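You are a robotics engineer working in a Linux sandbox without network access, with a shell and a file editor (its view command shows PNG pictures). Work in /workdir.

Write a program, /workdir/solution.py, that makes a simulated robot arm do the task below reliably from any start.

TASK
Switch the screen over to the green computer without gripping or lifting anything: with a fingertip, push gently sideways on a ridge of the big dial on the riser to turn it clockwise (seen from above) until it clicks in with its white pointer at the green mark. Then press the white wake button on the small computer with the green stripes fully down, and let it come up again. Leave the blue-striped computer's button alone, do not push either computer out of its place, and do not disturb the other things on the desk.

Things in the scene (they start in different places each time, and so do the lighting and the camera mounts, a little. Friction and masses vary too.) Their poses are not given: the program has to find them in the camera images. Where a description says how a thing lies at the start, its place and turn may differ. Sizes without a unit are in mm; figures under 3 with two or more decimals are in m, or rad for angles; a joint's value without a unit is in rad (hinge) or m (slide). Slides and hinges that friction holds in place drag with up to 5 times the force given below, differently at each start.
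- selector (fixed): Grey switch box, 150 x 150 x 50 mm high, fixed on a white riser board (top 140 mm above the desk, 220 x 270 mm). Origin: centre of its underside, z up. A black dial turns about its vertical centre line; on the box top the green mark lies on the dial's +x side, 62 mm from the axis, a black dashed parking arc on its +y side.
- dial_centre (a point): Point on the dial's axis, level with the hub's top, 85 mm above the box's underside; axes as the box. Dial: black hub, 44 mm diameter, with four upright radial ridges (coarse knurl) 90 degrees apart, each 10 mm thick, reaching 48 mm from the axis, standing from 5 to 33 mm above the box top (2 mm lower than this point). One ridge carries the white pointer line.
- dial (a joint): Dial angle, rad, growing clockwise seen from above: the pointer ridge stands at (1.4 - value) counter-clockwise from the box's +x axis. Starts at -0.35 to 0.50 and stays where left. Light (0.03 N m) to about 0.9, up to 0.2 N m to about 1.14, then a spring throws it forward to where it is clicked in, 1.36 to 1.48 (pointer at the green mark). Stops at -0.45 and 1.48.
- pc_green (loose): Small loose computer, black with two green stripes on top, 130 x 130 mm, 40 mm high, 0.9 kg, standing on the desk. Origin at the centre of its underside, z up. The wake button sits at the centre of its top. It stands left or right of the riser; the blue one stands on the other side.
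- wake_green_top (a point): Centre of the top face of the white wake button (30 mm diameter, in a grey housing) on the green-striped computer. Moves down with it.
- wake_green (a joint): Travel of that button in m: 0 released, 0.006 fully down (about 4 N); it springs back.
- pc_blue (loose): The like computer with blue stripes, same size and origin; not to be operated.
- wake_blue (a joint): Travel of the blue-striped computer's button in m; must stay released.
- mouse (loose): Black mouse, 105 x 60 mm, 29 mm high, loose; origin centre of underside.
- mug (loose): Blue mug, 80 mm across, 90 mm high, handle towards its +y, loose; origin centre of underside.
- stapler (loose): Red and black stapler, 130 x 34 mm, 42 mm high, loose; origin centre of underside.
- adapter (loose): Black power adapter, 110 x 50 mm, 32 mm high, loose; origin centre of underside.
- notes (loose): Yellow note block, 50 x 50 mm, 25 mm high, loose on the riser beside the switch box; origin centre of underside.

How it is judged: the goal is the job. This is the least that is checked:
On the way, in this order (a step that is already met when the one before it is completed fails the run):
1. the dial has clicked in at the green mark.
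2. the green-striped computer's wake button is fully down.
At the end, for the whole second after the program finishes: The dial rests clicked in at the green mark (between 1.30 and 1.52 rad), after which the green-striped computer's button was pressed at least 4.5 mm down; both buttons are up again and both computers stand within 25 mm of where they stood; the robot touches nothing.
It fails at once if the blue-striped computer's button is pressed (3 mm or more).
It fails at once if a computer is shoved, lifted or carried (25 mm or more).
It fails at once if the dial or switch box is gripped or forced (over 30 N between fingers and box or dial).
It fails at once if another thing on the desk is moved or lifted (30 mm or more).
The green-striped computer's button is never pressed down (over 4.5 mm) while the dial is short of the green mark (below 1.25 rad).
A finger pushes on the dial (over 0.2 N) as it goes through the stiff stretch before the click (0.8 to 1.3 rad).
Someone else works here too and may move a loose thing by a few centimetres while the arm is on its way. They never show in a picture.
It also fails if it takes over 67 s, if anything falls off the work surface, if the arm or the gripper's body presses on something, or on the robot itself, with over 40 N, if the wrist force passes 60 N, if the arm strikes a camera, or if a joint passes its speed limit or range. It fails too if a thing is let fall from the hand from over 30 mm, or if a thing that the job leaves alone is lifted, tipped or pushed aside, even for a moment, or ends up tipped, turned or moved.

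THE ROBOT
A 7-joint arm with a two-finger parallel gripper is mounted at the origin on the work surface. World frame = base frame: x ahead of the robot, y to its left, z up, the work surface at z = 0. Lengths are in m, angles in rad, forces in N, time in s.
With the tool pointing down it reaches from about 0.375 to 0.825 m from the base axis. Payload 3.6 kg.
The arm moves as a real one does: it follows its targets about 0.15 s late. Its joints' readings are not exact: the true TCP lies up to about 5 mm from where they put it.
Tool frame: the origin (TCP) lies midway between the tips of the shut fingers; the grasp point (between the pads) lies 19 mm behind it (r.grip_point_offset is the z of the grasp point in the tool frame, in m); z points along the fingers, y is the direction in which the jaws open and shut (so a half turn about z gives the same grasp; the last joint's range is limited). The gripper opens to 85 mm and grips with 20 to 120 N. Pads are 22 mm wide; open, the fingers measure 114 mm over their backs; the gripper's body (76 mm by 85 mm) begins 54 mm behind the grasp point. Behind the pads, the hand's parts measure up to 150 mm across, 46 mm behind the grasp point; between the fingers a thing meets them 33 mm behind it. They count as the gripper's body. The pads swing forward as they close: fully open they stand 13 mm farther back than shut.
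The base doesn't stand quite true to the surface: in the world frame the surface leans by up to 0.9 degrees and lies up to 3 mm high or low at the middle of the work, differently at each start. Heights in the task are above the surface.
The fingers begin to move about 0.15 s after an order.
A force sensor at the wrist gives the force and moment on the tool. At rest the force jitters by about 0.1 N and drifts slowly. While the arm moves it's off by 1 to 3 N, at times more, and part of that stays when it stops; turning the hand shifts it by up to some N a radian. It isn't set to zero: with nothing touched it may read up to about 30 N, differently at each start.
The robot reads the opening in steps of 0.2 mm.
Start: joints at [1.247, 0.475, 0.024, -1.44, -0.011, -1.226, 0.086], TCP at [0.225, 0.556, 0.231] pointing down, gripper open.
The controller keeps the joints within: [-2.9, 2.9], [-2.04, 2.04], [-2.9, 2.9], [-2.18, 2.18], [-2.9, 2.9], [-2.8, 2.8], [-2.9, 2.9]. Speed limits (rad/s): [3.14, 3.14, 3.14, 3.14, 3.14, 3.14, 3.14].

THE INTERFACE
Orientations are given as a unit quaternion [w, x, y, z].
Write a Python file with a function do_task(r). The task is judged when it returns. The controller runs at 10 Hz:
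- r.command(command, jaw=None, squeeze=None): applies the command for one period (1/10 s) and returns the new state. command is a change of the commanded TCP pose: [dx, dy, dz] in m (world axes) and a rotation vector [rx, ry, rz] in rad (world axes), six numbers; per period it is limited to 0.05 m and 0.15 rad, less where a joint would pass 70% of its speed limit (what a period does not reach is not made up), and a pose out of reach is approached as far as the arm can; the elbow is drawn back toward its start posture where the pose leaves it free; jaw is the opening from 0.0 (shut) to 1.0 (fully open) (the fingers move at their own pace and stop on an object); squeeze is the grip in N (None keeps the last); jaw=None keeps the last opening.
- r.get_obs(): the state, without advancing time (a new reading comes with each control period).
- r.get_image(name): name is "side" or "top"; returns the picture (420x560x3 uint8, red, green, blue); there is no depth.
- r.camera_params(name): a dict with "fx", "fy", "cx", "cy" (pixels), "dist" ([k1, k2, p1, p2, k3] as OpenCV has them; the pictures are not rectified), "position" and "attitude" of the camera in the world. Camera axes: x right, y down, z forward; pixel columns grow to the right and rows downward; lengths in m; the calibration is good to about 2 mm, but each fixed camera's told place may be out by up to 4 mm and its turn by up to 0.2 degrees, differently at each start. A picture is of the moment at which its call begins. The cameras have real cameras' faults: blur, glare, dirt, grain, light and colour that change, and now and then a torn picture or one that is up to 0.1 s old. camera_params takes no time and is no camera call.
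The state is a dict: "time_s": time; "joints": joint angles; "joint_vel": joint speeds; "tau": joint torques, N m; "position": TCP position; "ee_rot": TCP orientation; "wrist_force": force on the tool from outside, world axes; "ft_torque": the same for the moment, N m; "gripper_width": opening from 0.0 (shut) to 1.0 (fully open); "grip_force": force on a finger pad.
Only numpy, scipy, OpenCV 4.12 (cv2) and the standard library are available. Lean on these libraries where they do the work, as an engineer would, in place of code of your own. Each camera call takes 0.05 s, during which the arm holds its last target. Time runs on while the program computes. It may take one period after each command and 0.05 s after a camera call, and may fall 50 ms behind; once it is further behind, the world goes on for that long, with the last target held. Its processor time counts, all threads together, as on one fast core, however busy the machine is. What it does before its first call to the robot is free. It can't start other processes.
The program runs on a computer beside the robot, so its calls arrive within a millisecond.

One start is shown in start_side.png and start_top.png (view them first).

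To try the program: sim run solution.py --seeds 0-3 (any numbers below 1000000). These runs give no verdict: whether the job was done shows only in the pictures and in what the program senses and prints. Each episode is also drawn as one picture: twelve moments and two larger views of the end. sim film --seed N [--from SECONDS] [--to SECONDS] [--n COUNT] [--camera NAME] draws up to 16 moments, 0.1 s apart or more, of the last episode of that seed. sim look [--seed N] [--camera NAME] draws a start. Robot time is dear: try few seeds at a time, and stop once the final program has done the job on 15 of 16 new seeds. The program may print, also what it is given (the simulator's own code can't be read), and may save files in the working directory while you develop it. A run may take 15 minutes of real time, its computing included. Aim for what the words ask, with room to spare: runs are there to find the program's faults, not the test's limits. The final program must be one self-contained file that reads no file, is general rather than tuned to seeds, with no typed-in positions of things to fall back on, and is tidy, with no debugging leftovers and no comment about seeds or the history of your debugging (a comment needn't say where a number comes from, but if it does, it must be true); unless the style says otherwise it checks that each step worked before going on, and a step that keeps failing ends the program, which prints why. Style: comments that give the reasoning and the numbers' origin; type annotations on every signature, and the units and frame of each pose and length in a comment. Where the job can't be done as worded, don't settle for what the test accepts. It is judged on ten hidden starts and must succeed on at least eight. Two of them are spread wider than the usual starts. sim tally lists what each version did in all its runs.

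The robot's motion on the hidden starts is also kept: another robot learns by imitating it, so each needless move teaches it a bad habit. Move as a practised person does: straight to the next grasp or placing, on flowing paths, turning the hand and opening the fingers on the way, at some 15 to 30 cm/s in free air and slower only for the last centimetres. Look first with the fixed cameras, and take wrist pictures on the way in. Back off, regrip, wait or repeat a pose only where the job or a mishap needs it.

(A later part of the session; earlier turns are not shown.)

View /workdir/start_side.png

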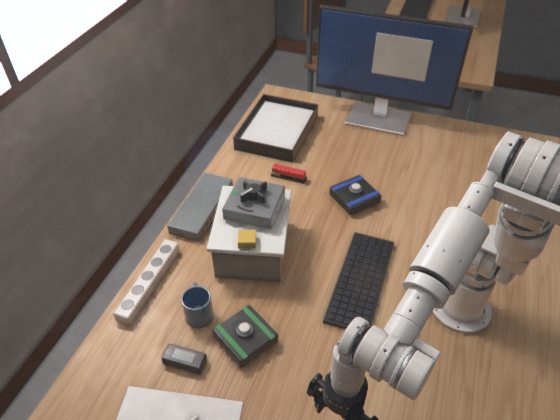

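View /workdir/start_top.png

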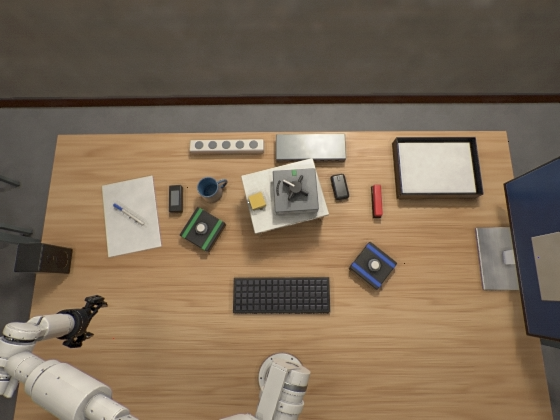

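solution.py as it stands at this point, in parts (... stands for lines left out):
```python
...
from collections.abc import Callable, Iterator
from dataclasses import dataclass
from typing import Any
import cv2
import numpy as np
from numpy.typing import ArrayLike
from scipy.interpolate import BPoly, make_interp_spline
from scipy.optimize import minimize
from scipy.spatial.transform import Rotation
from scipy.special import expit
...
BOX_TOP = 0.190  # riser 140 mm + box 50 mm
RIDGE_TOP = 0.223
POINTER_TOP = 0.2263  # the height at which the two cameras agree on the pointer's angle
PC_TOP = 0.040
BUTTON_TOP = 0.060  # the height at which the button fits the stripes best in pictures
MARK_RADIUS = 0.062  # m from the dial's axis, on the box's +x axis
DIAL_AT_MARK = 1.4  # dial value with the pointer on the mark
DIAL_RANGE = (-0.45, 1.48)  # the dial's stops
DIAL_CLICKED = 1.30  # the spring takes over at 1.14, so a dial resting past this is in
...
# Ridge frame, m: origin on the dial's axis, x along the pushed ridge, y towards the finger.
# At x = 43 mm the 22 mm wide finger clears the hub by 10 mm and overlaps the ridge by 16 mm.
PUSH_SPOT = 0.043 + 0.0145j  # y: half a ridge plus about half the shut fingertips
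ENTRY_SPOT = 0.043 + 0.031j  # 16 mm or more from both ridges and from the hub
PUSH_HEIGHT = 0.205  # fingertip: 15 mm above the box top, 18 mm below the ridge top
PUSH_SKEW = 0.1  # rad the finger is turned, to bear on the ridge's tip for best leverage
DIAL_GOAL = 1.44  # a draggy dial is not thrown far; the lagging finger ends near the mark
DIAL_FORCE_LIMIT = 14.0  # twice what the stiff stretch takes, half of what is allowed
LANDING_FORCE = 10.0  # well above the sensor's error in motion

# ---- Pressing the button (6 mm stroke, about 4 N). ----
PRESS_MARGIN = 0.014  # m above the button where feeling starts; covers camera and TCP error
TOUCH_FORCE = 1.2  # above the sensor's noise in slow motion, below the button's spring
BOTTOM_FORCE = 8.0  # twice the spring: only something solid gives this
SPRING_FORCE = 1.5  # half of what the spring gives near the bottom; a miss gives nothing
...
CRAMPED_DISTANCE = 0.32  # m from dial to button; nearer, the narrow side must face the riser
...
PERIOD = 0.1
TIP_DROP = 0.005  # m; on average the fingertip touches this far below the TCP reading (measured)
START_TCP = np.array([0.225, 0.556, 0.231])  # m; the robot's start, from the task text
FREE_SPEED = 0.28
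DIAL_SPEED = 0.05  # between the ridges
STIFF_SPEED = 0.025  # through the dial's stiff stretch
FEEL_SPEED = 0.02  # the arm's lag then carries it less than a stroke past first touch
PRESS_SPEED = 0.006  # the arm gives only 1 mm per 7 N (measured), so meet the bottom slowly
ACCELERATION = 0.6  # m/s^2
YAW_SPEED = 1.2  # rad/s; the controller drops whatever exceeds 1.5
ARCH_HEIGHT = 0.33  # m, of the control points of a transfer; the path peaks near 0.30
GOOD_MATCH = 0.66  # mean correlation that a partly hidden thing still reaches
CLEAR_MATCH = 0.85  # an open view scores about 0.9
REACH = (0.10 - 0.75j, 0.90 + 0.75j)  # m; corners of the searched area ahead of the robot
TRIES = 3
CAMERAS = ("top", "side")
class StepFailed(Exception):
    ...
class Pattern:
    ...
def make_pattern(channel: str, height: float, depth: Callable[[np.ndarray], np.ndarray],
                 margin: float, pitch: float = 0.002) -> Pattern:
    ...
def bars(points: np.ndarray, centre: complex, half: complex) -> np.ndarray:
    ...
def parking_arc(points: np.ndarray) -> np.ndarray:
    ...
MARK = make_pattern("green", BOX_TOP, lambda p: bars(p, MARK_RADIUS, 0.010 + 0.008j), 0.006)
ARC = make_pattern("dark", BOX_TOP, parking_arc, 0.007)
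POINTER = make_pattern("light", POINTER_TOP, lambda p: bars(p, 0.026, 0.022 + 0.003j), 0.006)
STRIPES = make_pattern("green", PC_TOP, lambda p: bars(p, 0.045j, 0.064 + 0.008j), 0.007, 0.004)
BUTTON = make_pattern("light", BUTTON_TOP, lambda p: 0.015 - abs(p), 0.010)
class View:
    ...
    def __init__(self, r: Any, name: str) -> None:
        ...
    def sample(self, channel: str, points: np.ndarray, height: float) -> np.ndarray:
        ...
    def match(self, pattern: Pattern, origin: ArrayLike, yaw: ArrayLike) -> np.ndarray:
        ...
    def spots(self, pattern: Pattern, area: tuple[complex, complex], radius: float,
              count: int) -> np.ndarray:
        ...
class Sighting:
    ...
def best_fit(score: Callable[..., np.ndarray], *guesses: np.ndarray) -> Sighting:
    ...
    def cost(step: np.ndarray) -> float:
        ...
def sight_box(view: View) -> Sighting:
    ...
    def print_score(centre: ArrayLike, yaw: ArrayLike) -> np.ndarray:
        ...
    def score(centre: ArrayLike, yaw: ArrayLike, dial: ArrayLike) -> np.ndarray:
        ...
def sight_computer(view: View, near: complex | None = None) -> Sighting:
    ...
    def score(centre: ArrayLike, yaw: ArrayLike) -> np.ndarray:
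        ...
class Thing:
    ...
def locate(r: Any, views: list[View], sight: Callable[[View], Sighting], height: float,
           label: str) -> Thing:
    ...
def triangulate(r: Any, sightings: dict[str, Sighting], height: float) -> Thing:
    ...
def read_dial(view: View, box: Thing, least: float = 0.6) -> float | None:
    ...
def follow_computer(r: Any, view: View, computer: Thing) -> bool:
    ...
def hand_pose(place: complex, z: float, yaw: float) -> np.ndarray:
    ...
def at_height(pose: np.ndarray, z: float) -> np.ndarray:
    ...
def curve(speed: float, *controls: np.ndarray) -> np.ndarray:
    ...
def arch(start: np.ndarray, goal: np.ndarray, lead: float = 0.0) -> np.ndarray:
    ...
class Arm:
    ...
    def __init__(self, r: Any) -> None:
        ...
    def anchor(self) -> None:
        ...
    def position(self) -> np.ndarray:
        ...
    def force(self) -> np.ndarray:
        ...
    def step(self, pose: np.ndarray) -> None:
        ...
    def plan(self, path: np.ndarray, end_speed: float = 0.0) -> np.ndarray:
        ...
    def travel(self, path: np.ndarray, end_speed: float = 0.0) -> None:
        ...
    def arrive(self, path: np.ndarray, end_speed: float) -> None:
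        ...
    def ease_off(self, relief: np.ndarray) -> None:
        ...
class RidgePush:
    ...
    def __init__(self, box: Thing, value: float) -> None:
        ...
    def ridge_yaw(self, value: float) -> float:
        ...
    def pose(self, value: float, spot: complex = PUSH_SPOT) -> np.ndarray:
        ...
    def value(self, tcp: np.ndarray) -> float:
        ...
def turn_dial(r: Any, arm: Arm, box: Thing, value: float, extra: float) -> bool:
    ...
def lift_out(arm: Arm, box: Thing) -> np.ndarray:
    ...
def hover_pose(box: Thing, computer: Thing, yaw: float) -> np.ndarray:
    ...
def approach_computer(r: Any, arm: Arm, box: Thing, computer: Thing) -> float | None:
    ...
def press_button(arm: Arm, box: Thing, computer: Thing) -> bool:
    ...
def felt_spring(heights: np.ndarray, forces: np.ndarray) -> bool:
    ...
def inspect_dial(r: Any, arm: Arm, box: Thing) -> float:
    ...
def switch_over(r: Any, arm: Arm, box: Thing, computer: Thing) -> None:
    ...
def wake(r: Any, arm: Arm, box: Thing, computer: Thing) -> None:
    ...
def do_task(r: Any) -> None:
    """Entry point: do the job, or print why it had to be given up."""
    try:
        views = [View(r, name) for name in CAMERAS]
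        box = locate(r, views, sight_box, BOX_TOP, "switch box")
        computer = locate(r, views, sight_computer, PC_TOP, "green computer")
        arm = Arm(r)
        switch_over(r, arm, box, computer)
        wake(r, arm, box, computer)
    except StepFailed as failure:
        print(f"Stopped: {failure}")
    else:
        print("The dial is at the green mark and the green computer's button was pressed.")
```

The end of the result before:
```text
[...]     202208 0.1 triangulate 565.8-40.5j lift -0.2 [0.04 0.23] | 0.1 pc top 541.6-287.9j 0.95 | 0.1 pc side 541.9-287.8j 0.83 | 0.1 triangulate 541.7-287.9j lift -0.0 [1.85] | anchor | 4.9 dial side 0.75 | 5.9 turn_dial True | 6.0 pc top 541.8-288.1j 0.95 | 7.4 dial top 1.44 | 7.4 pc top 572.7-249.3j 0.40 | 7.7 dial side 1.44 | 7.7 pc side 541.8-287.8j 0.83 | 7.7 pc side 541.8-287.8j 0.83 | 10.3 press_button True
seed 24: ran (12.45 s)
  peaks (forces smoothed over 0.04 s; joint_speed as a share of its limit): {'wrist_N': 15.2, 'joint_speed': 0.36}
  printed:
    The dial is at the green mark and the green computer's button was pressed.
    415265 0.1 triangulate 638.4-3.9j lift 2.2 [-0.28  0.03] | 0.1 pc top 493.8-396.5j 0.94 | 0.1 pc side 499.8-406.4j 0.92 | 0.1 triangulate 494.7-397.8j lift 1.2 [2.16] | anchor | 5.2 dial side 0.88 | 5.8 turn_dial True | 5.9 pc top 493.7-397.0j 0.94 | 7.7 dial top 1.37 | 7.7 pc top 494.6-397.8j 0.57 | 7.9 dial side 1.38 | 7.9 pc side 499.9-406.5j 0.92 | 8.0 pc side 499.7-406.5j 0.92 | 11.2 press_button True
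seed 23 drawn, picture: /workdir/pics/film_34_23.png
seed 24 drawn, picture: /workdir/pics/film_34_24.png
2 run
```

```bash
cd /workdir; python3 - <<'E'
import pickle,numpy as np
np.set_printoptions(precision=1,suppress=True,linewidth=200)
for t in '202208 415265 400069'.split():
    L=pickle.load(open(f'/workdir/data/r{t}.pkl','rb'))['log'][-24:-4]
    print(t);print(np.array([[o['position'][2]*1000,o['wrist_force'][2]-L[3][1]['wrist_force'][2],c[2]*1000] for c,o in L]).T)
E
sim film --seed 21 --from 9.5 --to 18.5 --n 16 --camera side
```

View /workdir/pics/film_32_21.png

```bash
cd /workdir; sed -n '255,600p' solution.py; awk 'length>100' solution.py
```

```text
202208
[[149.7 126.9 108.3  94.4  85.4  80.4  77.3  74.8  72.5  70.4  68.6  67.5  66.7  66.1  65.4  65.1  65.   64.9  64.9  65.3]
 [ -0.2  -1.9  -0.6   0.   -0.3  -0.2  -0.2  -0.2  -0.3   1.6   1.8   3.1   3.2   3.6   3.7   7.3  10.5  11.2  10.9   3.9]
 [-22.3 -16.6 -10.8  -4.9  -2.   -2.   -2.   -2.   -2.   -2.   -0.6  -0.6  -0.6  -0.6  -0.6  -0.6  -0.6   3.2   3.    8.8]]
415265
[[77.6 75.5 73.4 71.3 69.3 67.3 65.2 63.2 61.4 59.7 58.6 57.8 57.2 56.5 56.1 55.9 55.8 55.8 56.3 60.4]
 [ 0.5 -0.4 -0.1  0.  -0.4  0.4  0.4  0.6  1.8  2.4  2.6  3.5  3.4  3.6  6.6 10.9 13.6 15.4  3.6  1.3]
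 [-2.  -2.  -2.  -2.  -2.  -2.  -2.  -2.  -2.  -0.6 -0.6 -0.6 -0.6 -0.6 -0.6 -0.6  2.9  2.6  7.7 12.9]]
400069
[[96.3 88.5 84.5 80.6 77.3 74.4 71.9 69.6 67.4 65.3 63.3 61.5 59.7 58.6 57.8 57.5 57.5 57.5 57.7 62.2]
 [-1.7 -0.1  0.6  0.   1.3  0.7  0.   0.2  0.4  0.3  1.4  2.7  3.9  4.1  4.5  9.2 10.4  9.5  4.2  2. ]
 [-8.5 -4.3 -2.  -2.  -2.  -2.  -2.  -2.  -2.  -2.  -2.  -2.  -0.6 -0.6 -0.6 -0.6  2.6  2.4  7.3 12.2]]
picture: /workdir/pics/part_0_21.png
```

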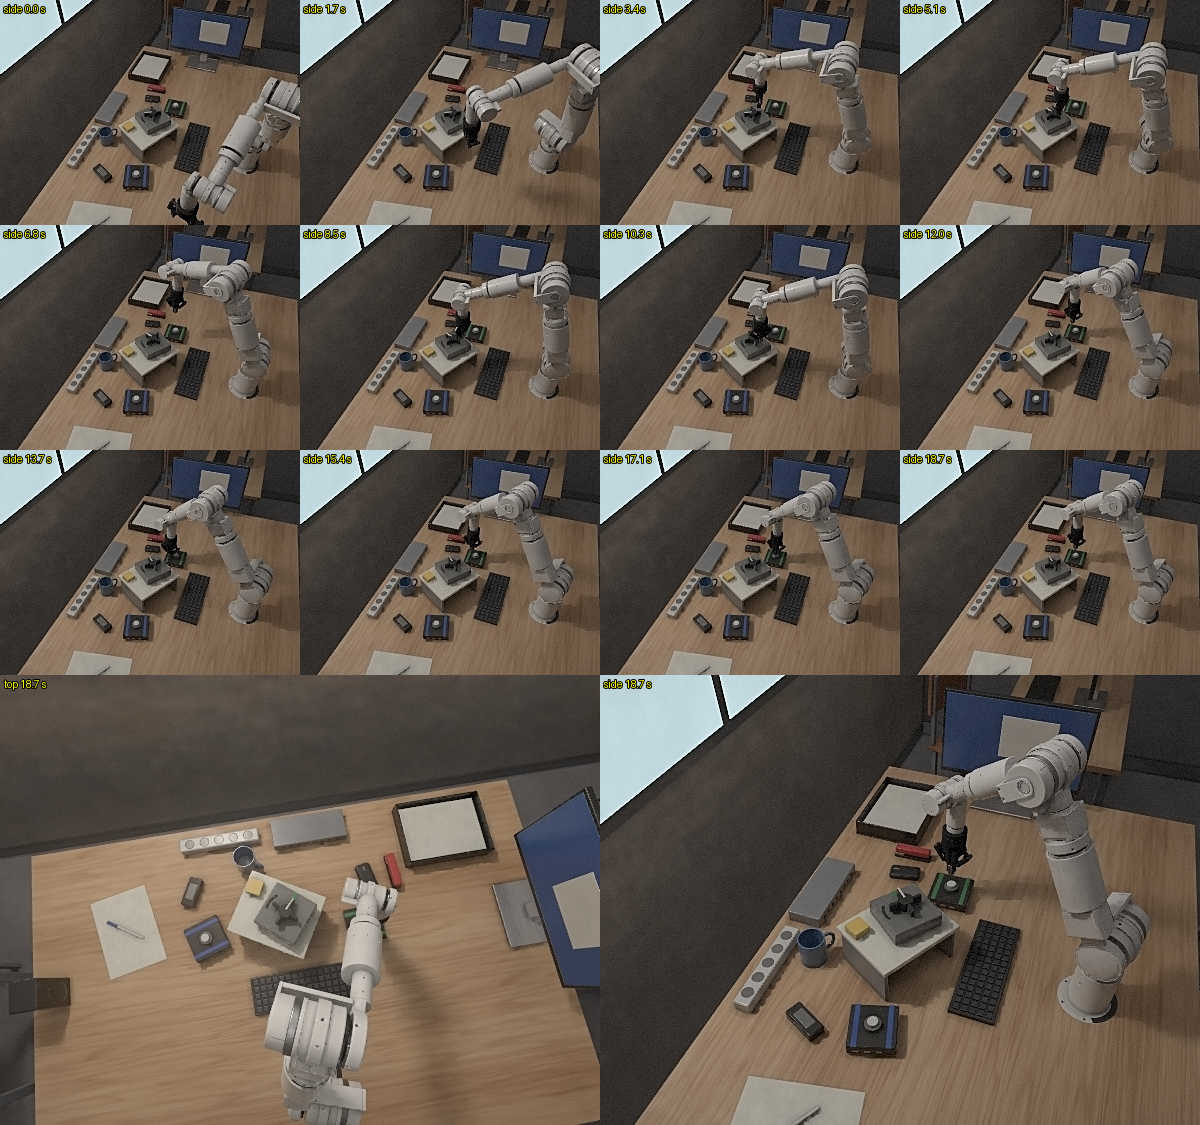

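```text
    """Least-squares meeting point of the lines of sight, held near `height` (m)."""
    rows, values = [[0.0, 0.0, 1.0]], [0.0]  # the nominal height is about as good as a ray
    for name, seen in sightings.items():
        eye = r.camera_params(name)["position"]
        slope = (complex(*eye[:2]) - seen.centre) / (eye[2] - height)
        weight = 1 / (1 + abs(slope) ** 2)  # a slanting ray spreads its error over the plane
        rows += [[weight, 0.0, -weight * slope.real], [0.0, weight, -weight * slope.imag]]
        values += [weight * seen.centre.real, weight * seen.centre.imag]
    x, y, lift = np.linalg.lstsq(np.array(rows), np.array(values), rcond=None)[0]
    clearest = max(sightings.values(), key=lambda seen: seen.score)
    return Thing(complex(x, y), lift, clearest.angles, sightings)


def read_dial(view: View, box: Thing, least: float = 0.6) -> float | None:
    """The dial's value, or None if the pointer correlates less than `least` in this view.

    An arm in front of the dial can reach 0.45 by chance; a shaded pointer can sink to 0.4.
    """
    # Using this camera's own sighting of the box cancels its calibration error.
    seen = box.sightings.get(view.name, box)
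    values = np.arange(DIAL_RANGE[0] - 0.1, DIAL_RANGE[1] + 0.1, 0.01)
    scores = view.match(POINTER, seen.centre, seen.angles[0] + DIAL_AT_MARK - values)
    return float(values[scores.argmax()]) if scores.max() > least else None


def follow_computer(r: Any, view: View, computer: Thing) -> bool:
    """Update the computer's place if someone has moved it; tell whether it was seen."""
    before = computer.sightings.get(view.name, Sighting(computer.centre, computer.angles, 0.0))
    now = sight_computer(view, before.centre)
    if now.score < GOOD_MATCH:
        return False
    # Clear views repeat to about 1 mm; a partly hidden computer can seem to move by 6 mm.
    tolerance = 0.003 if min(before.score, now.score) > CLEAR_MATCH else 0.012
    if abs(now.centre - before.centre) < tolerance:
        return True
    again = sight_computer(View(r, view.name), before.centre)  # a torn picture can fake a move
    if again.score < GOOD_MATCH:
        return False
    if abs(again.centre - before.centre) >= tolerance:
        shift = again.centre - before.centre
        computer.centre += shift
        computer.sightings = {name: Sighting(seen.centre + shift, again.angles, seen.score)
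                              for name, seen in computer.sightings.items()}
    return True


# ======================================== Motion ========================================


def hand_pose(place: complex, z: float, yaw: float) -> np.ndarray:
    """[x, y, z, yaw] from a horizontal position (m), a height (m) and a yaw."""
    return np.array([place.real, place.imag, z, yaw])


def at_height(pose: np.ndarray, z: float) -> np.ndarray:
    """The same hand pose at height `z` (m)."""
    return np.array([pose[0], pose[1], z, pose[3]])


def curve(speed: float, *controls: np.ndarray) -> np.ndarray:
    """A Bezier curve of hand poses, as path rows [x, y, z, yaw, top speed]."""
    poses = BPoly(np.array(controls)[:, None], [0, 1])(np.linspace(0, 1, 120))
    return np.c_[poses, np.full(len(poses), speed)]


def arch(start: np.ndarray, goal: np.ndarray, lead: float = 0.0) -> np.ndarray:
    """A path between hand poses that passes above the dial's height and ends straight down.

    It leaves straight up, or slanting towards the point a share `lead` of the way along.
    """
    return curve(FREE_SPEED, start, at_height(start + lead * (goal - start), ARCH_HEIGHT),
                 at_height(goal, ARCH_HEIGHT), goal)


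class Arm:
    """Drives the hand, fingers shut and pointing down, through absolute hand poses."""

    def __init__(self, r: Any) -> None:
        self.r = r
        self.anchor()
        # Commands add to the controller's target, which begins at the nominal start. The
        # first reading is up to 5 mm off that, and every later pose would inherit the gap.
        if np.linalg.norm(self.pose[:3] - START_TCP) < 0.01:
            self.pose[:3] = START_TCP

    def anchor(self) -> None:
        """Take the resting hand's reading as the controller's present target."""
        self.attitude = Rotation.from_quat(np.roll(self.r.get_obs()["ee_rot"], -1))
        tool_x = self.attitude.apply([1, 0, 0])
        self.pose = np.r_[self.position, np.arctan2(tool_x[1], tool_x[0])]  # the last target
        self.stride = np.zeros(3)  # m, the target's last move

    @property
    def position(self) -> np.ndarray:
        """The TCP as the joints read it, m."""
        return np.array(self.r.get_obs()["position"])

    @property
    def force(self) -> np.ndarray:
        """The wrist force, N; it has an offset, so only its changes mean anything."""
        return np.array(self.r.get_obs()["wrist_force"])

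    def step(self, pose: np.ndarray) -> None:
        """Command a hand pose for one period."""
        attitude = Rotation.from_euler("xz", [np.pi, pose[3]])
        self.stride = pose[:3] - self.pose[:3]
        self.r.command(np.r_[self.stride, (attitude * self.attitude.inv()).as_rotvec()], jaw=0.0)
        self.pose, self.attitude = pose, attitude

    def plan(self, path: np.ndarray, end_speed: float = 0.0) -> np.ndarray:
        """One hand pose per period along path rows, flowing on from the present speed."""
        path = path[np.r_[True, np.linalg.norm(np.diff(path[:, :3], axis=0), axis=1) > 1e-7]]
        moves = np.diff(path[:, :3], axis=0)
        lengths = np.linalg.norm(moves, axis=1)
        turning = np.abs(np.diff(path[:, 3])) / lengths + 1e-9  # rad/m
        speeds = np.r_[np.linalg.norm(self.stride) / PERIOD,
                       np.minimum(path[1:, 4], YAW_SPEED / turning)]
        speeds[-1] = end_speed
        # v^2 may change by 2 a per metre: limit it forwards, then backwards.
        gain = 2 * ACCELERATION * np.r_[0, np.cumsum(lengths)]
        squares = np.minimum.accumulate(speeds**2 - gain) + gain
        squares = np.minimum.accumulate((squares + gain)[::-1])[::-1] - gain
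        speeds = np.sqrt(np.maximum(squares, 1e-8))
        times = np.r_[0, np.cumsum(2 * lengths / (speeds[1:] + speeds[:-1]))]
        ticks = np.linspace(0, times[-1], int(np.ceil(times[-1] / PERIOD)) + 1)[1:]
        return make_interp_spline(times, path[:, :4], k=1)(ticks)

    def travel(self, path: np.ndarray, end_speed: float = 0.0) -> None:
        """Follow path rows through free air."""
        for pose in self.plan(path, end_speed):
            self.step(pose)

    def arrive(self, path: np.ndarray, end_speed: float) -> None:
        """Follow path rows, and make sure that the hand is over their end before going on."""
        self.travel(path, end_speed)
        goal = self.pose
        for _ in range(TRIES):
            # These paths end vertically, so sideways the lag leaves only a few mm. More means
            # that the controller cut a command short, which it does not make up.
            if np.linalg.norm((self.position - goal[:3])[:2]) < 0.006:
                return
            for _ in range(3):  # twice the lag, to come to rest
                self.step(goal)
            self.anchor()
            self.pose[3] += 2 * np.pi * round((goal[3] - self.pose[3]) / (2 * np.pi))
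            self.travel(curve(DIAL_SPEED, self.pose, goal))
            self.step(goal)
        raise StepFailed(f"the hand cannot reach {np.round(goal[:3], 3)}")

    def ease_off(self, relief: np.ndarray) -> None:
        """Move the target by `relief` (m) at once, so that the lag adds no more force."""
        self.step(self.pose + np.r_[relief, 0.0])
        self.stride = np.zeros(3)


# ======================================= The job ========================================


class RidgePush:
    """Hand poses for pushing the ridge opposite the pointer.

    That ridge keeps the hand on the far side of the dial from the side camera, which can
    then see the pointer all the way round.
    """

    def __init__(self, box: Thing, value: float) -> None:
        self.box = box
        # Of the hand's two equivalent yaws, take the one that centres the last joint.
        middle = self.ridge_yaw((value + DIAL_GOAL) / 2)
        self.flip = np.pi * round((np.angle(box.centre) - middle) / np.pi)

    def ridge_yaw(self, value: float) -> float:
        """The pushed ridge's direction at a dial value."""
        return self.box.angles[0] + DIAL_AT_MARK - value + np.pi

    def pose(self, value: float, spot: complex = PUSH_SPOT) -> np.ndarray:
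        """The hand pose with the TCP at `spot` (m, ridge frame) at a dial value."""
        yaw = self.ridge_yaw(value)
        return hand_pose(self.box.centre + spot * np.exp(1j * yaw),
                         PUSH_HEIGHT + self.box.lift + TIP_DROP, yaw + self.flip - PUSH_SKEW)

    def value(self, tcp: np.ndarray) -> float:
        """The dial value that a TCP position (m) on the pushing circle stands for."""
        ridge = (complex(*tcp[:2]) - self.box.centre) / PUSH_SPOT
        return 0.5 - float(np.angle(ridge * np.exp(-1j * self.ridge_yaw(0.5))))  # about mid-turn


def turn_dial(r: Any, arm: Arm, box: Thing, value: float, extra: float) -> bool:
    """Dip the fingertip between two ridges and sweep the dial on from `value` to its click.

    The sweep goes `extra` rad further than usual. Returns False if blocked on the way.
    """
    push = RidgePush(box, value)
    entry = push.pose(value, ENTRY_SPOT)
    above = at_height(entry, RIDGE_TOP + box.lift + TIP_DROP + 0.008)
    lined_up = at_height(above, above[2] + 0.02)  # the lagging hand lines up on this last drop
    # Only a hand that starts above the ridge tops may set off sideways at once.
    over = arch(arm.pose, lined_up, 0.3 if arm.pose[2] > RIDGE_TOP else 0.0)
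    arm.arrive(np.vstack([over, curve(2 * DIAL_SPEED, lined_up, above)]), DIAL_SPEED)

    # Down, rounding into the sweep. The sweep is planned past the stop and cut short below.
    dip = curve(DIAL_SPEED, above, entry, entry, push.pose(value))
    sweep = [np.r_[push.pose(v), np.interp(v, [0.7, 0.95], [DIAL_SPEED, STIFF_SPEED])]
             for v in np.arange(value, DIAL_GOAL + 0.4, 0.01)[1:]]
    unloaded = arm.force
    goal, looked = DIAL_GOAL + extra, False
    for pose in arm.plan(np.vstack([dip, sweep])):
        arm.step(pose)
        load = arm.force - unloaded
        reckoned = push.value(arm.position)
        # Sideways force is the dial's stop; upward force, a landing on top of something.
        if np.linalg.norm(load[:2]) > DIAL_FORCE_LIMIT or load[2] > LANDING_FORCE:
            arm.ease_off(arm.position - pose[:3] - arm.stride)
            return reckoned > DIAL_CLICKED - 0.1
        # Camera and TCP errors can put the real dial 0.2 rad off the finger's reckoning.
        # One picture before the stiff stretch measures this, and moves the sweep's end.
        if not looked and max(0.7, value + 0.15) < reckoned < 0.95:
            # A faint pointer will do here, since it must also lie near the reckoned angle.
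            seen, looked = read_dial(View(r, "side"), box, least=0.4), True
            if seen is not None and abs(seen - reckoned) < 0.3:
                goal -= seen - reckoned
        if push.value(pose) >= goal:
            break
    return True


def lift_out(arm: Arm, box: Thing) -> np.ndarray:
    """A path up past the ridge tops, drifting 2 mm back so as not to rub the pushed ridge."""
    radial = complex(*arm.pose[:2]) - box.centre
    place = box.centre + radial * np.exp(0.002j / abs(radial))
    top = hand_pose(place, max(RIDGE_TOP + box.lift + TIP_DROP, arm.pose[2] + 0.005), arm.pose[3])
    return curve(FREE_SPEED, arm.pose, at_height(top, (arm.pose[2] + top[2]) / 2), top)


def hover_pose(box: Thing, computer: Thing, yaw: float) -> np.ndarray:
    """The hand pose just above the button, turned from `yaw` only if the riser is close."""
    to_box = box.centre - computer.centre
    if abs(to_box) < CRAMPED_DISTANCE:
        yaw = np.angle(to_box) + np.pi * round((yaw - np.angle(to_box)) / np.pi)
    # The last joint allows 2.9 rad either side of the arm's own direction.
    off_arm = yaw - np.angle(computer.centre)
    if abs(off_arm) > 2.6:
        yaw -= np.pi * np.sign(off_arm)
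    return hand_pose(computer.centre, BUTTON_TOP + computer.lift + TIP_DROP + PRESS_MARGIN, yaw)


def approach_computer(r: Any, arm: Arm, box: Thing, computer: Thing) -> float | None:
    """Leave the dial and swing to 0.1 m above the button; return the dial's value as seen.

    The hand is left moving down. By then the arm is off the dial and the button still shows
    under the hand, so one picture from each camera serves for both.
    """
    follow_computer(r, View(r, "top"), computer)
    out = lift_out(arm, box)
    path = np.vstack([out, arch(out[-1, :4], hover_pose(box, computer, arm.pose[3]))])
    poses = arm.plan(path, FEEL_SPEED)
    last = np.flatnonzero(poses[:, 2] > BUTTON_TOP + 0.1)[-1]
    looks = {last - 2: "top", last: "side"}  # apart, so that the motion hardly falters
    readings = []
    for index, pose in enumerate(poses[:last + 1]):
        arm.step(pose)
        if index in looks:
            view = View(r, looks[index])
            readings.append(read_dial(view, box))
            follow_computer(r, view, computer)
    return next((value for value in readings if value is not None), None)


def press_button(arm: Arm, box: Thing, computer: Thing) -> bool:
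    """Come down on the button, press it home and lift off; tell if the full stroke was felt."""
    hover = hover_pose(box, computer, arm.pose[3])
    middle = (arm.pose[2] + hover[2]) / 2
    heading = arm.pose + np.r_[arm.stride, 0.0]  # flow on, then bend to wherever it is now
    arm.arrive(curve(FREE_SPEED, arm.pose, heading, at_height(hover, middle), hover), FEEL_SPEED)

    heights, forces = [arm.position[2]], [arm.force[2]]
    unloaded, load = forces[:], 0.0
    while load < BOTTOM_FORCE and arm.pose[2] > PC_TOP + computer.lift:
        speed = PRESS_SPEED if load > TOUCH_FORCE else FEEL_SPEED
        arm.step(at_height(arm.pose, arm.pose[2] - speed * PERIOD))
        heights.append(arm.position[2])
        forces.append(arm.force[2])
        if len(unloaded) < 4:  # still clear of the highest button to be expected
            unloaded.append(forces[-1])
        load = forces[-1] - np.median(unloaded)

    arm.ease_off(np.array([0.0, 0.0, arm.position[2] - arm.pose[2] + 0.001]))
    arm.travel(curve(FREE_SPEED, arm.pose, at_height(arm.pose, hover[2] + 0.04)))
    return load >= BOTTOM_FORCE and felt_spring(np.array(heights), np.array(forces))


def felt_spring(heights: np.ndarray, forces: np.ndarray) -> bool:
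    """Whether a descent to a hard stop (TCP heights, upward forces) ran down the button.

    Only the button pushes back before the stop; its housing and the case are hard at once.
    The comparison is with readings just above the stroke, since the sensor's offset wanders.
    """
    above_stop = heights - heights[-1]
    sprung, free = forces[above_stop > 0.001], forces[above_stop > 0.007]
    return len(free) > 0 and sprung[-1] - np.median(free[-3:]) > SPRING_FORCE


def inspect_dial(r: Any, arm: Arm, box: Thing) -> float:
    """The dial's value when it did not show in passing: rise until a camera sees it."""
    for height in (0.26, 0.32, 0.38):  # m; each shifts what the arm hides and shades
        arm.travel(curve(FREE_SPEED, arm.pose, at_height(arm.pose, height)))
        for name in CAMERAS:
            if (value := read_dial(View(r, name), box)) is not None:
                return value
    raise StepFailed("cannot see the dial's pointer")


def switch_over(r: Any, arm: Arm, box: Thing, computer: Thing) -> None:
    """Click the dial in, and end above the button with the click confirmed by a camera."""
    dial = box.angles[1]
    for attempt in range(TRIES):
        swept = turn_dial(r, arm, box, dial, 0.1 * attempt)
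        if swept:
            dial = approach_computer(r, arm, box, computer)
        if not swept or dial is None:
            dial = inspect_dial(r, arm, box)
        if dial > DIAL_CLICKED:
            if not swept:
                approach_computer(r, arm, box, computer)
            return
    raise StepFailed(f"the dial does not click in: it rests at {dial:.2f} rad")


def wake(r: Any, arm: Arm, box: Thing, computer: Thing) -> None:
    """Press the button; a miss means the computer was moved at the last moment."""
    for attempt in range(TRIES):
        if attempt and not any([follow_computer(r, View(r, n), computer) for n in CAMERAS]):
            # From over the dial the arm hides neither side of the riser.
            arm.travel(arch(arm.pose, hand_pose(box.centre + 0.04, 0.27, arm.pose[3])))
            approach_computer(r, arm, box, computer)
        if press_button(arm, box, computer):
            return
    raise StepFailed("the wake button's full stroke was never felt")


def do_task(r: Any) -> None:
    """Entry point: do the job, or print why it had to be given up."""
    try:
        views = [View(r, name) for name in CAMERAS]
        box = locate(r, views, sight_box, BOX_TOP, "switch box")
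        computer = locate(r, views, sight_computer, PC_TOP, "green computer")
        return (print_score(centre, yaw) + view.match(POINTER, centre, yaw + DIAL_AT_MARK - dial)) / 3
```

```bash
cd /workdir; head -8 edit.py > edit3.py; cat >> edit3.py <<'E'
rep("        return (print_score(centre, yaw) + view.match(POINTER, centre, yaw + DIAL_AT_MARK - dial)) / 3",
"        pointer = view.match(POINTER, centre, yaw + DIAL_AT_MARK - dial)\n        return (print_score(centre, yaw) + pointer) / 3")
s=s.replace('print_score','markings_score')
rep("# twice what the stiff stretch takes, half of what is allowed","# the stiff stretch takes under 10 N (measured); 30 N is forbidden")
rep('''            # From over the dial the arm hides neither side of the riser.
            arm.travel(arch(arm.pose, hand_pose(box.centre + 0.04, 0.27, arm.pose[3])))
''','''            # From over the dial (50 mm clear of it) the arm hides neither side of the riser.
            at_dial = RidgePush(box, DIAL_AT_MARK).pose(DIAL_AT_MARK)
            arm.travel(arch(arm.pose, at_height(at_dial, RIDGE_TOP + 0.05)))
''')
rep('''computer: Thing) -> None:
    """Click the dial in, and end above the button with the click confirmed by a camera."""''',
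'''computer: Thing) -> float:
    """Click the dial in and end above the button; return the dial's value as a camera saw it."""''')
rep("                approach_computer(r, arm, box, computer)\n            return\n","                approach_computer(r, arm, box, computer)\n            return dial\n")
rep("        switch_over(r, arm","        dial = switch_over(r, arm")
rep('''print("The dial is at the green mark and the green computer's button was pressed.")''','''print(f"Dial clicked in at {dial:.2f} rad; green wake button pressed home and released.")''')
rep("tell if the full stroke was felt","tell if spring and stop were felt")
rep('''"the wake button's full stroke was never felt"''','''"the wake button's spring and stop were never felt"''')
rep("    arm.ease_off(np.array([0.0, 0.0, arm.position[2]","    # Cancel the lag, plus 1 mm; then rise 40 mm past the hover height, clear of the button.\n    arm.ease_off(np.array([0.0, 0.0, arm.position[2]")
open('solution.py','w').write(s)
E
python3 edit3.py; awk 'length>100' solution.py; sim run solution.py --seeds 100-107 | grep -v '^  printed'
```

```text
seed 100: ran (12.3 s)
  peaks (forces smoothed over 0.04 s; joint_speed as a share of its limit): {'wrist_N': 9.58, 'joint_speed': 0.3}
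    Dial clicked in at 1.47 rad; green wake button pressed home and released.
seed 101: ran (12.5 s)
  peaks (forces smoothed over 0.04 s; joint_speed as a share of its limit): {'wrist_N': 11.62, 'joint_speed': 0.33}
    Dial clicked in at 1.49 rad; green wake button pressed home and released.
seed 102: ran (12.2 s)
  peaks (forces smoothed over 0.04 s; joint_speed as a share of its limit): {'wrist_N': 13.1, 'joint_speed': 0.37}
    Dial clicked in at 1.41 rad; green wake button pressed home and released.
seed 103: ran (12.4 s)
  peaks (forces smoothed over 0.04 s; joint_speed as a share of its limit): {'wrist_N': 20.21, 'joint_speed': 0.34}
    Dial clicked in at 1.41 rad; green wake button pressed home and released.
seed 104: ran (11.8 s)
  peaks (forces smoothed over 0.04 s; joint_speed as a share of its limit): {'wrist_N': 18.2, 'joint_speed': 0.37}
    Dial clicked in at 1.36 rad; green wake button pressed home and released.
seed 105: ran (11.9 s)
  peaks (forces smoothed over 0.04 s; joint_speed as a share of its limit): {'wrist_N': 13.54, 'joint_speed': 0.32}
    Dial clicked in at 1.48 rad; green wake button pressed home and released.
seed 106: ran (12.1 s)
  peaks (forces smoothed over 0.04 s; joint_speed as a share of its limit): {'wrist_N': 9.58, 'joint_speed': 0.49}
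    Dial clicked in at 1.36 rad; green wake button pressed home and released.
seed 107: ran (12.1 s)
  peaks (forces smoothed over 0.04 s; joint_speed as a share of its limit): {'wrist_N': 13.48, 'joint_speed': 0.32}
    Dial clicked in at 1.47 rad; green wake button pressed home and released.
seed 100 drawn, picture: /workdir/pics/film_42_100.png
seed 101 drawn, picture: /workdir/pics/film_42_101.png
seed 102 drawn, picture: /workdir/pics/film_42_102.png
seed 103 drawn, picture: /workdir/pics/film_42_103.png
seed 104 drawn, picture: /workdir/pics/film_42_104.png
seed 105 drawn, picture: /workdir/pics/film_42_105.png
seed 106 drawn, picture: /workdir/pics/film_42_106.png
seed 107 drawn, picture: /workdir/pics/film_42_107.png
8 run
```

```bash
cd /workdir; sim run solution.py --seeds 108-115 | grep -v '^  printed' | grep -v drawn; python3 -c "
import cv2,glob,numpy as np
for a,o in((range(100,108),'a'),(range(108,116),'b')):
    T=[]
    for s in a:
        im=cv2.imread(glob.glob(f'pics/film_*_{s}.png')[0])
        st=cv2.resize(im[55:215,70:230],(320,320),interpolation=cv2.INTER_CUBIC)
        T.append(np.hstack([st,im[785:1105,740:1060],im[770:1090,130:450]]))
    cv2.imwrite(f'/tmp/{o}.png',np.vstack([np.hstack(T[i:i+2]) for i in range(0,8,2)]))
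"; sim tally
```

View /tmp/a.png

View /tmp/b.png

```text
seed 108: ran (12.2 s)
  peaks (forces smoothed over 0.04 s; joint_speed as a share of its limit): {'wrist_N': 10.35, 'joint_speed': 0.48}
    Dial clicked in at 1.47 rad; green wake button pressed home and released.
seed 109: ran (11.5 s)
  peaks (forces smoothed over 0.04 s; joint_speed as a share of its limit): {'wrist_N': 17.18, 'joint_speed': 0.36}
    Dial clicked in at 1.39 rad; green wake button pressed home and released.
seed 110: ran (11.3 s)
  peaks (forces smoothed over 0.04 s; joint_speed as a share of its limit): {'wrist_N': 12.04, 'joint_speed': 0.35}
    Dial clicked in at 1.38 rad; green wake button pressed home and released.
seed 111: ran (11.7 s)
  peaks (forces smoothed over 0.04 s; joint_speed as a share of its limit): {'wrist_N': 19.35, 'joint_speed': 0.36}
    Dial clicked in at 1.49 rad; green wake button pressed home and released.
seed 112: ran (12.2 s)
  peaks (forces smoothed over 0.04 s; joint_speed as a share of its limit): {'wrist_N': 14.48, 'joint_speed': 0.37}
    Dial clicked in at 1.43 rad; green wake button pressed home and released.
seed 113: ran (12.1 s)
  peaks (forces smoothed over 0.04 s; joint_speed as a share of its limit): {'wrist_N': 10.0, 'joint_speed': 0.47}
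    Dial clicked in at 1.48 rad; green wake button pressed home and released.
seed 114: ran (11.7 s)
  peaks (forces smoothed over 0.04 s; joint_speed as a share of its limit): {'wrist_N': 17.59, 'joint_speed': 0.35}
    Dial clicked in at 1.39 rad; green wake button pressed home and released.
seed 115: ran (12.8 s)
  peaks (forces smoothed over 0.04 s; joint_speed as a share of its limit): {'wrist_N': 12.56, 'joint_speed': 0.36}
    Dial clicked in at 1.44 rad; green wake button pressed home and released.
8 run
version 1, probe.py: 2 runs, on seeds 0-1; peak wrist force 0 N, highest fall 0 mm, largest shift of a thing to be left alone 0 mm
version 2, probe.py: 14 runs, on seeds 2-15; peak wrist force 0 N, highest fall 0 mm, largest shift of a thing to be left alone 0 mm
version 3, explore.py: 2 runs, on seeds 8-9; peak wrist force 61 N, highest fall 0 mm, largest shift of a thing to be left alone 0 mm
version 4, logged.py: 4 runs, on seeds 8-11; peak wrist force 17 N, highest fall 0 mm, largest shift of a thing to be left alone 0 mm
version 5, logged.py: 8 runs, on seeds 20-27; peak wrist force 21 N, highest fall 0 mm, largest shift of a thing to be left alone 0 mm
version 6, inj_miss.py: 2 runs, on seeds 21-22; peak wrist force 26 N, highest fall 0 mm, largest shift of a thing to be left alone 3 mm
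version 7, inj_edge.py: 2 runs, on seeds 23-24; peak wrist force 15 N, highest fall 0 mm, largest shift of a thing to be left alone 0 mm
version 8, solution.py as it stands: 16 runs, on seeds 100-115; peak wrist force 20 N, highest fall 0 mm, largest shift of a thing to be left alone 0 mm
```

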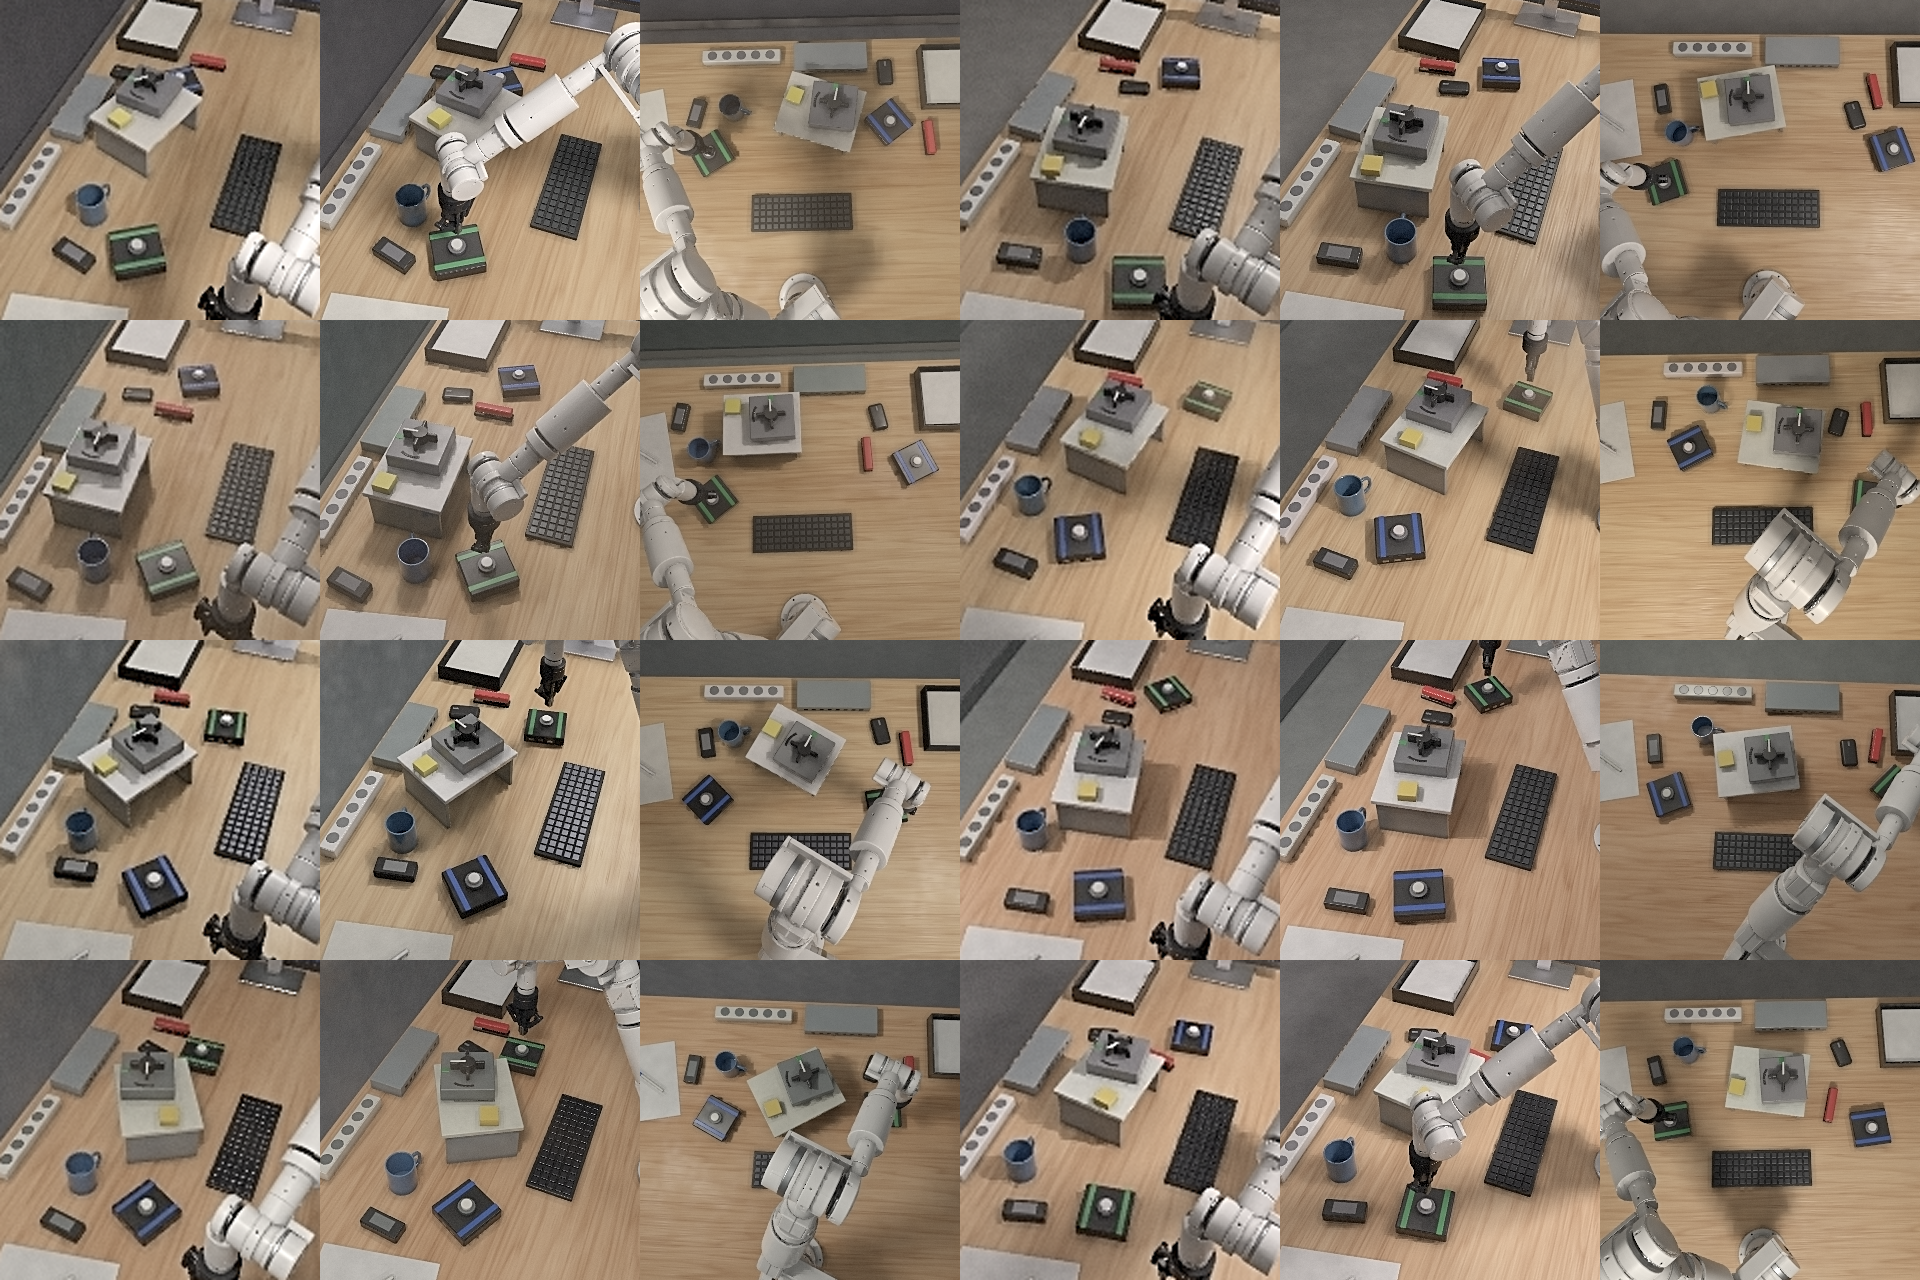

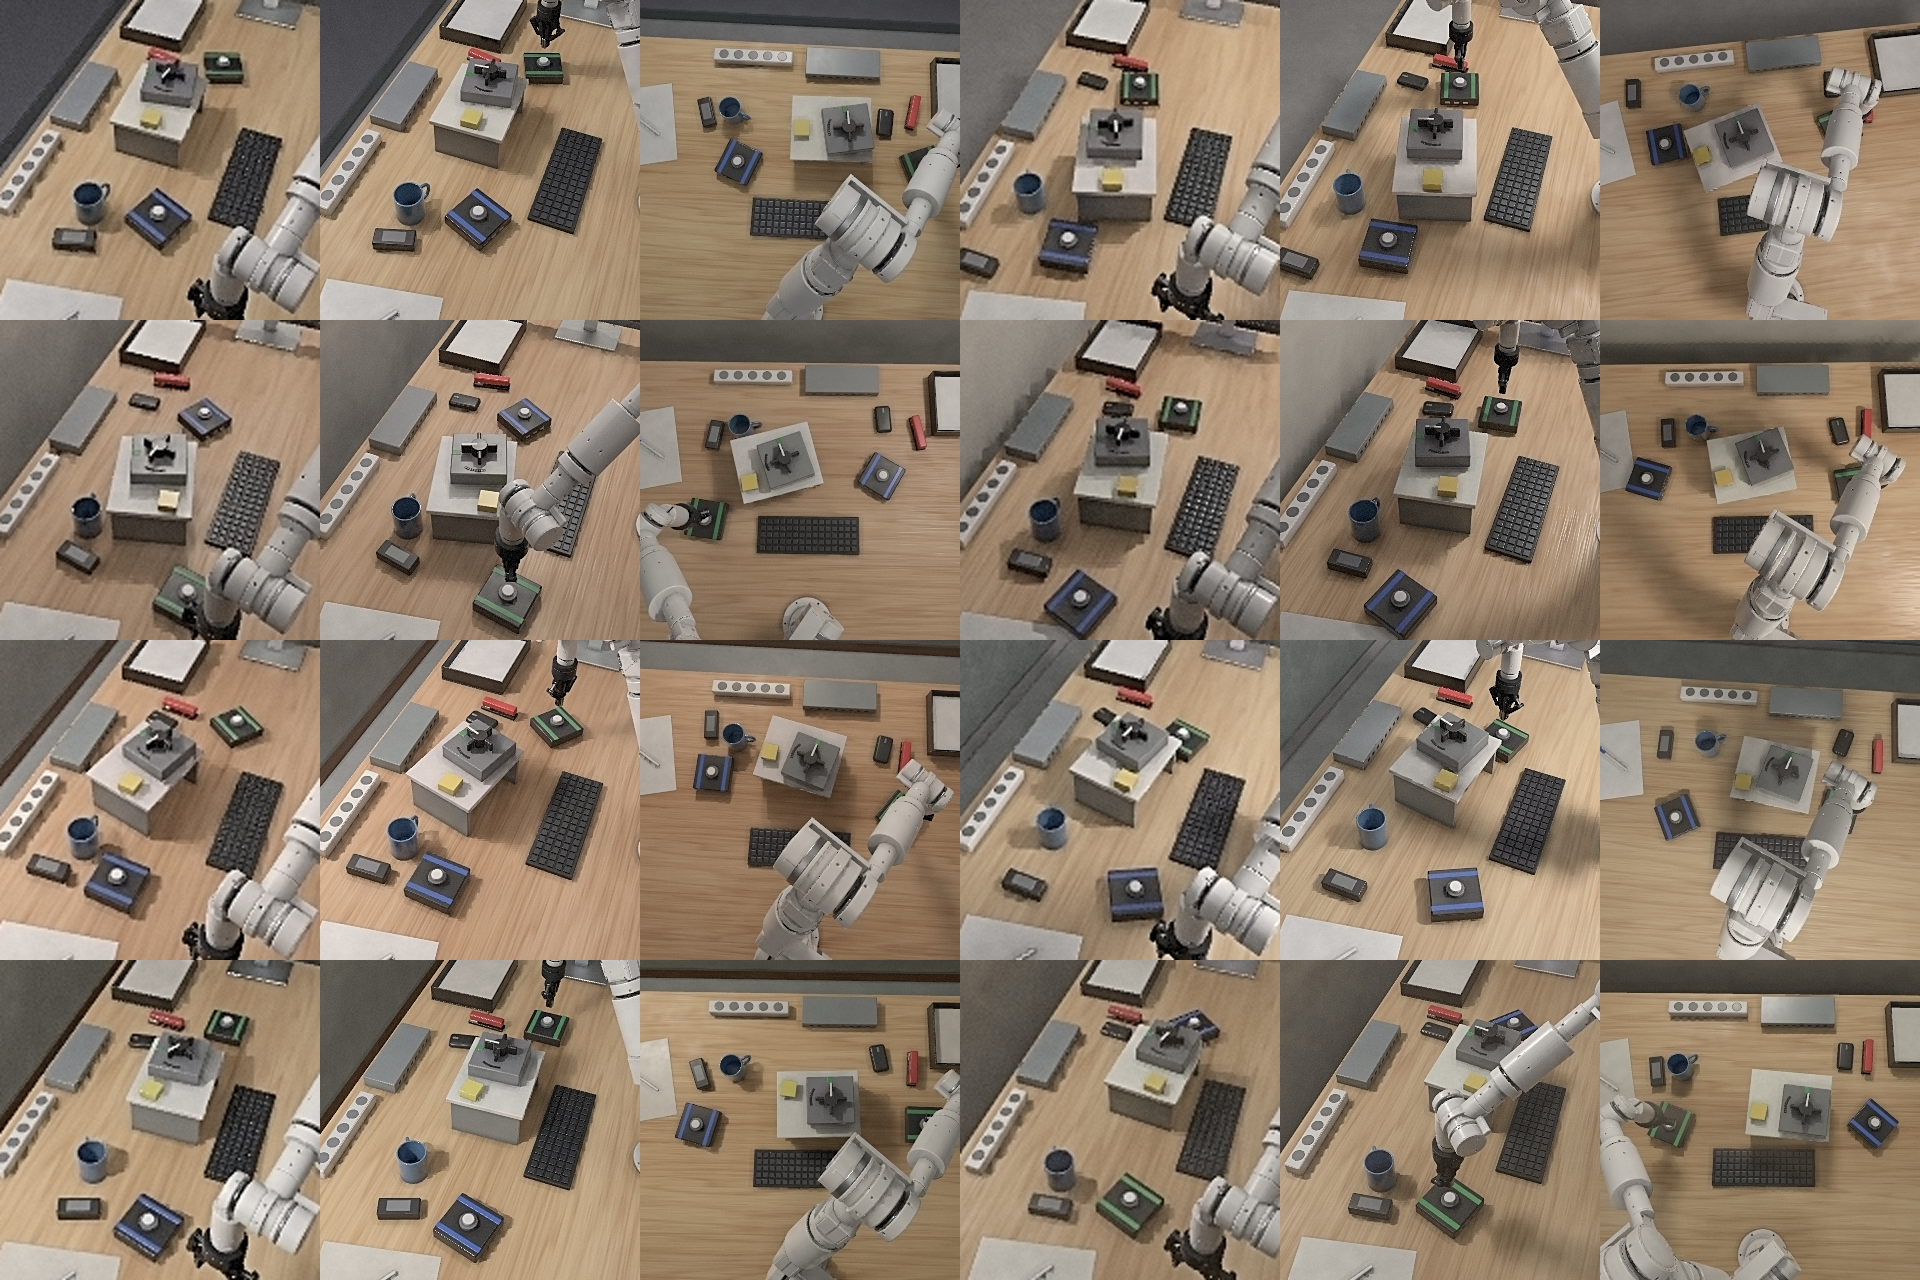

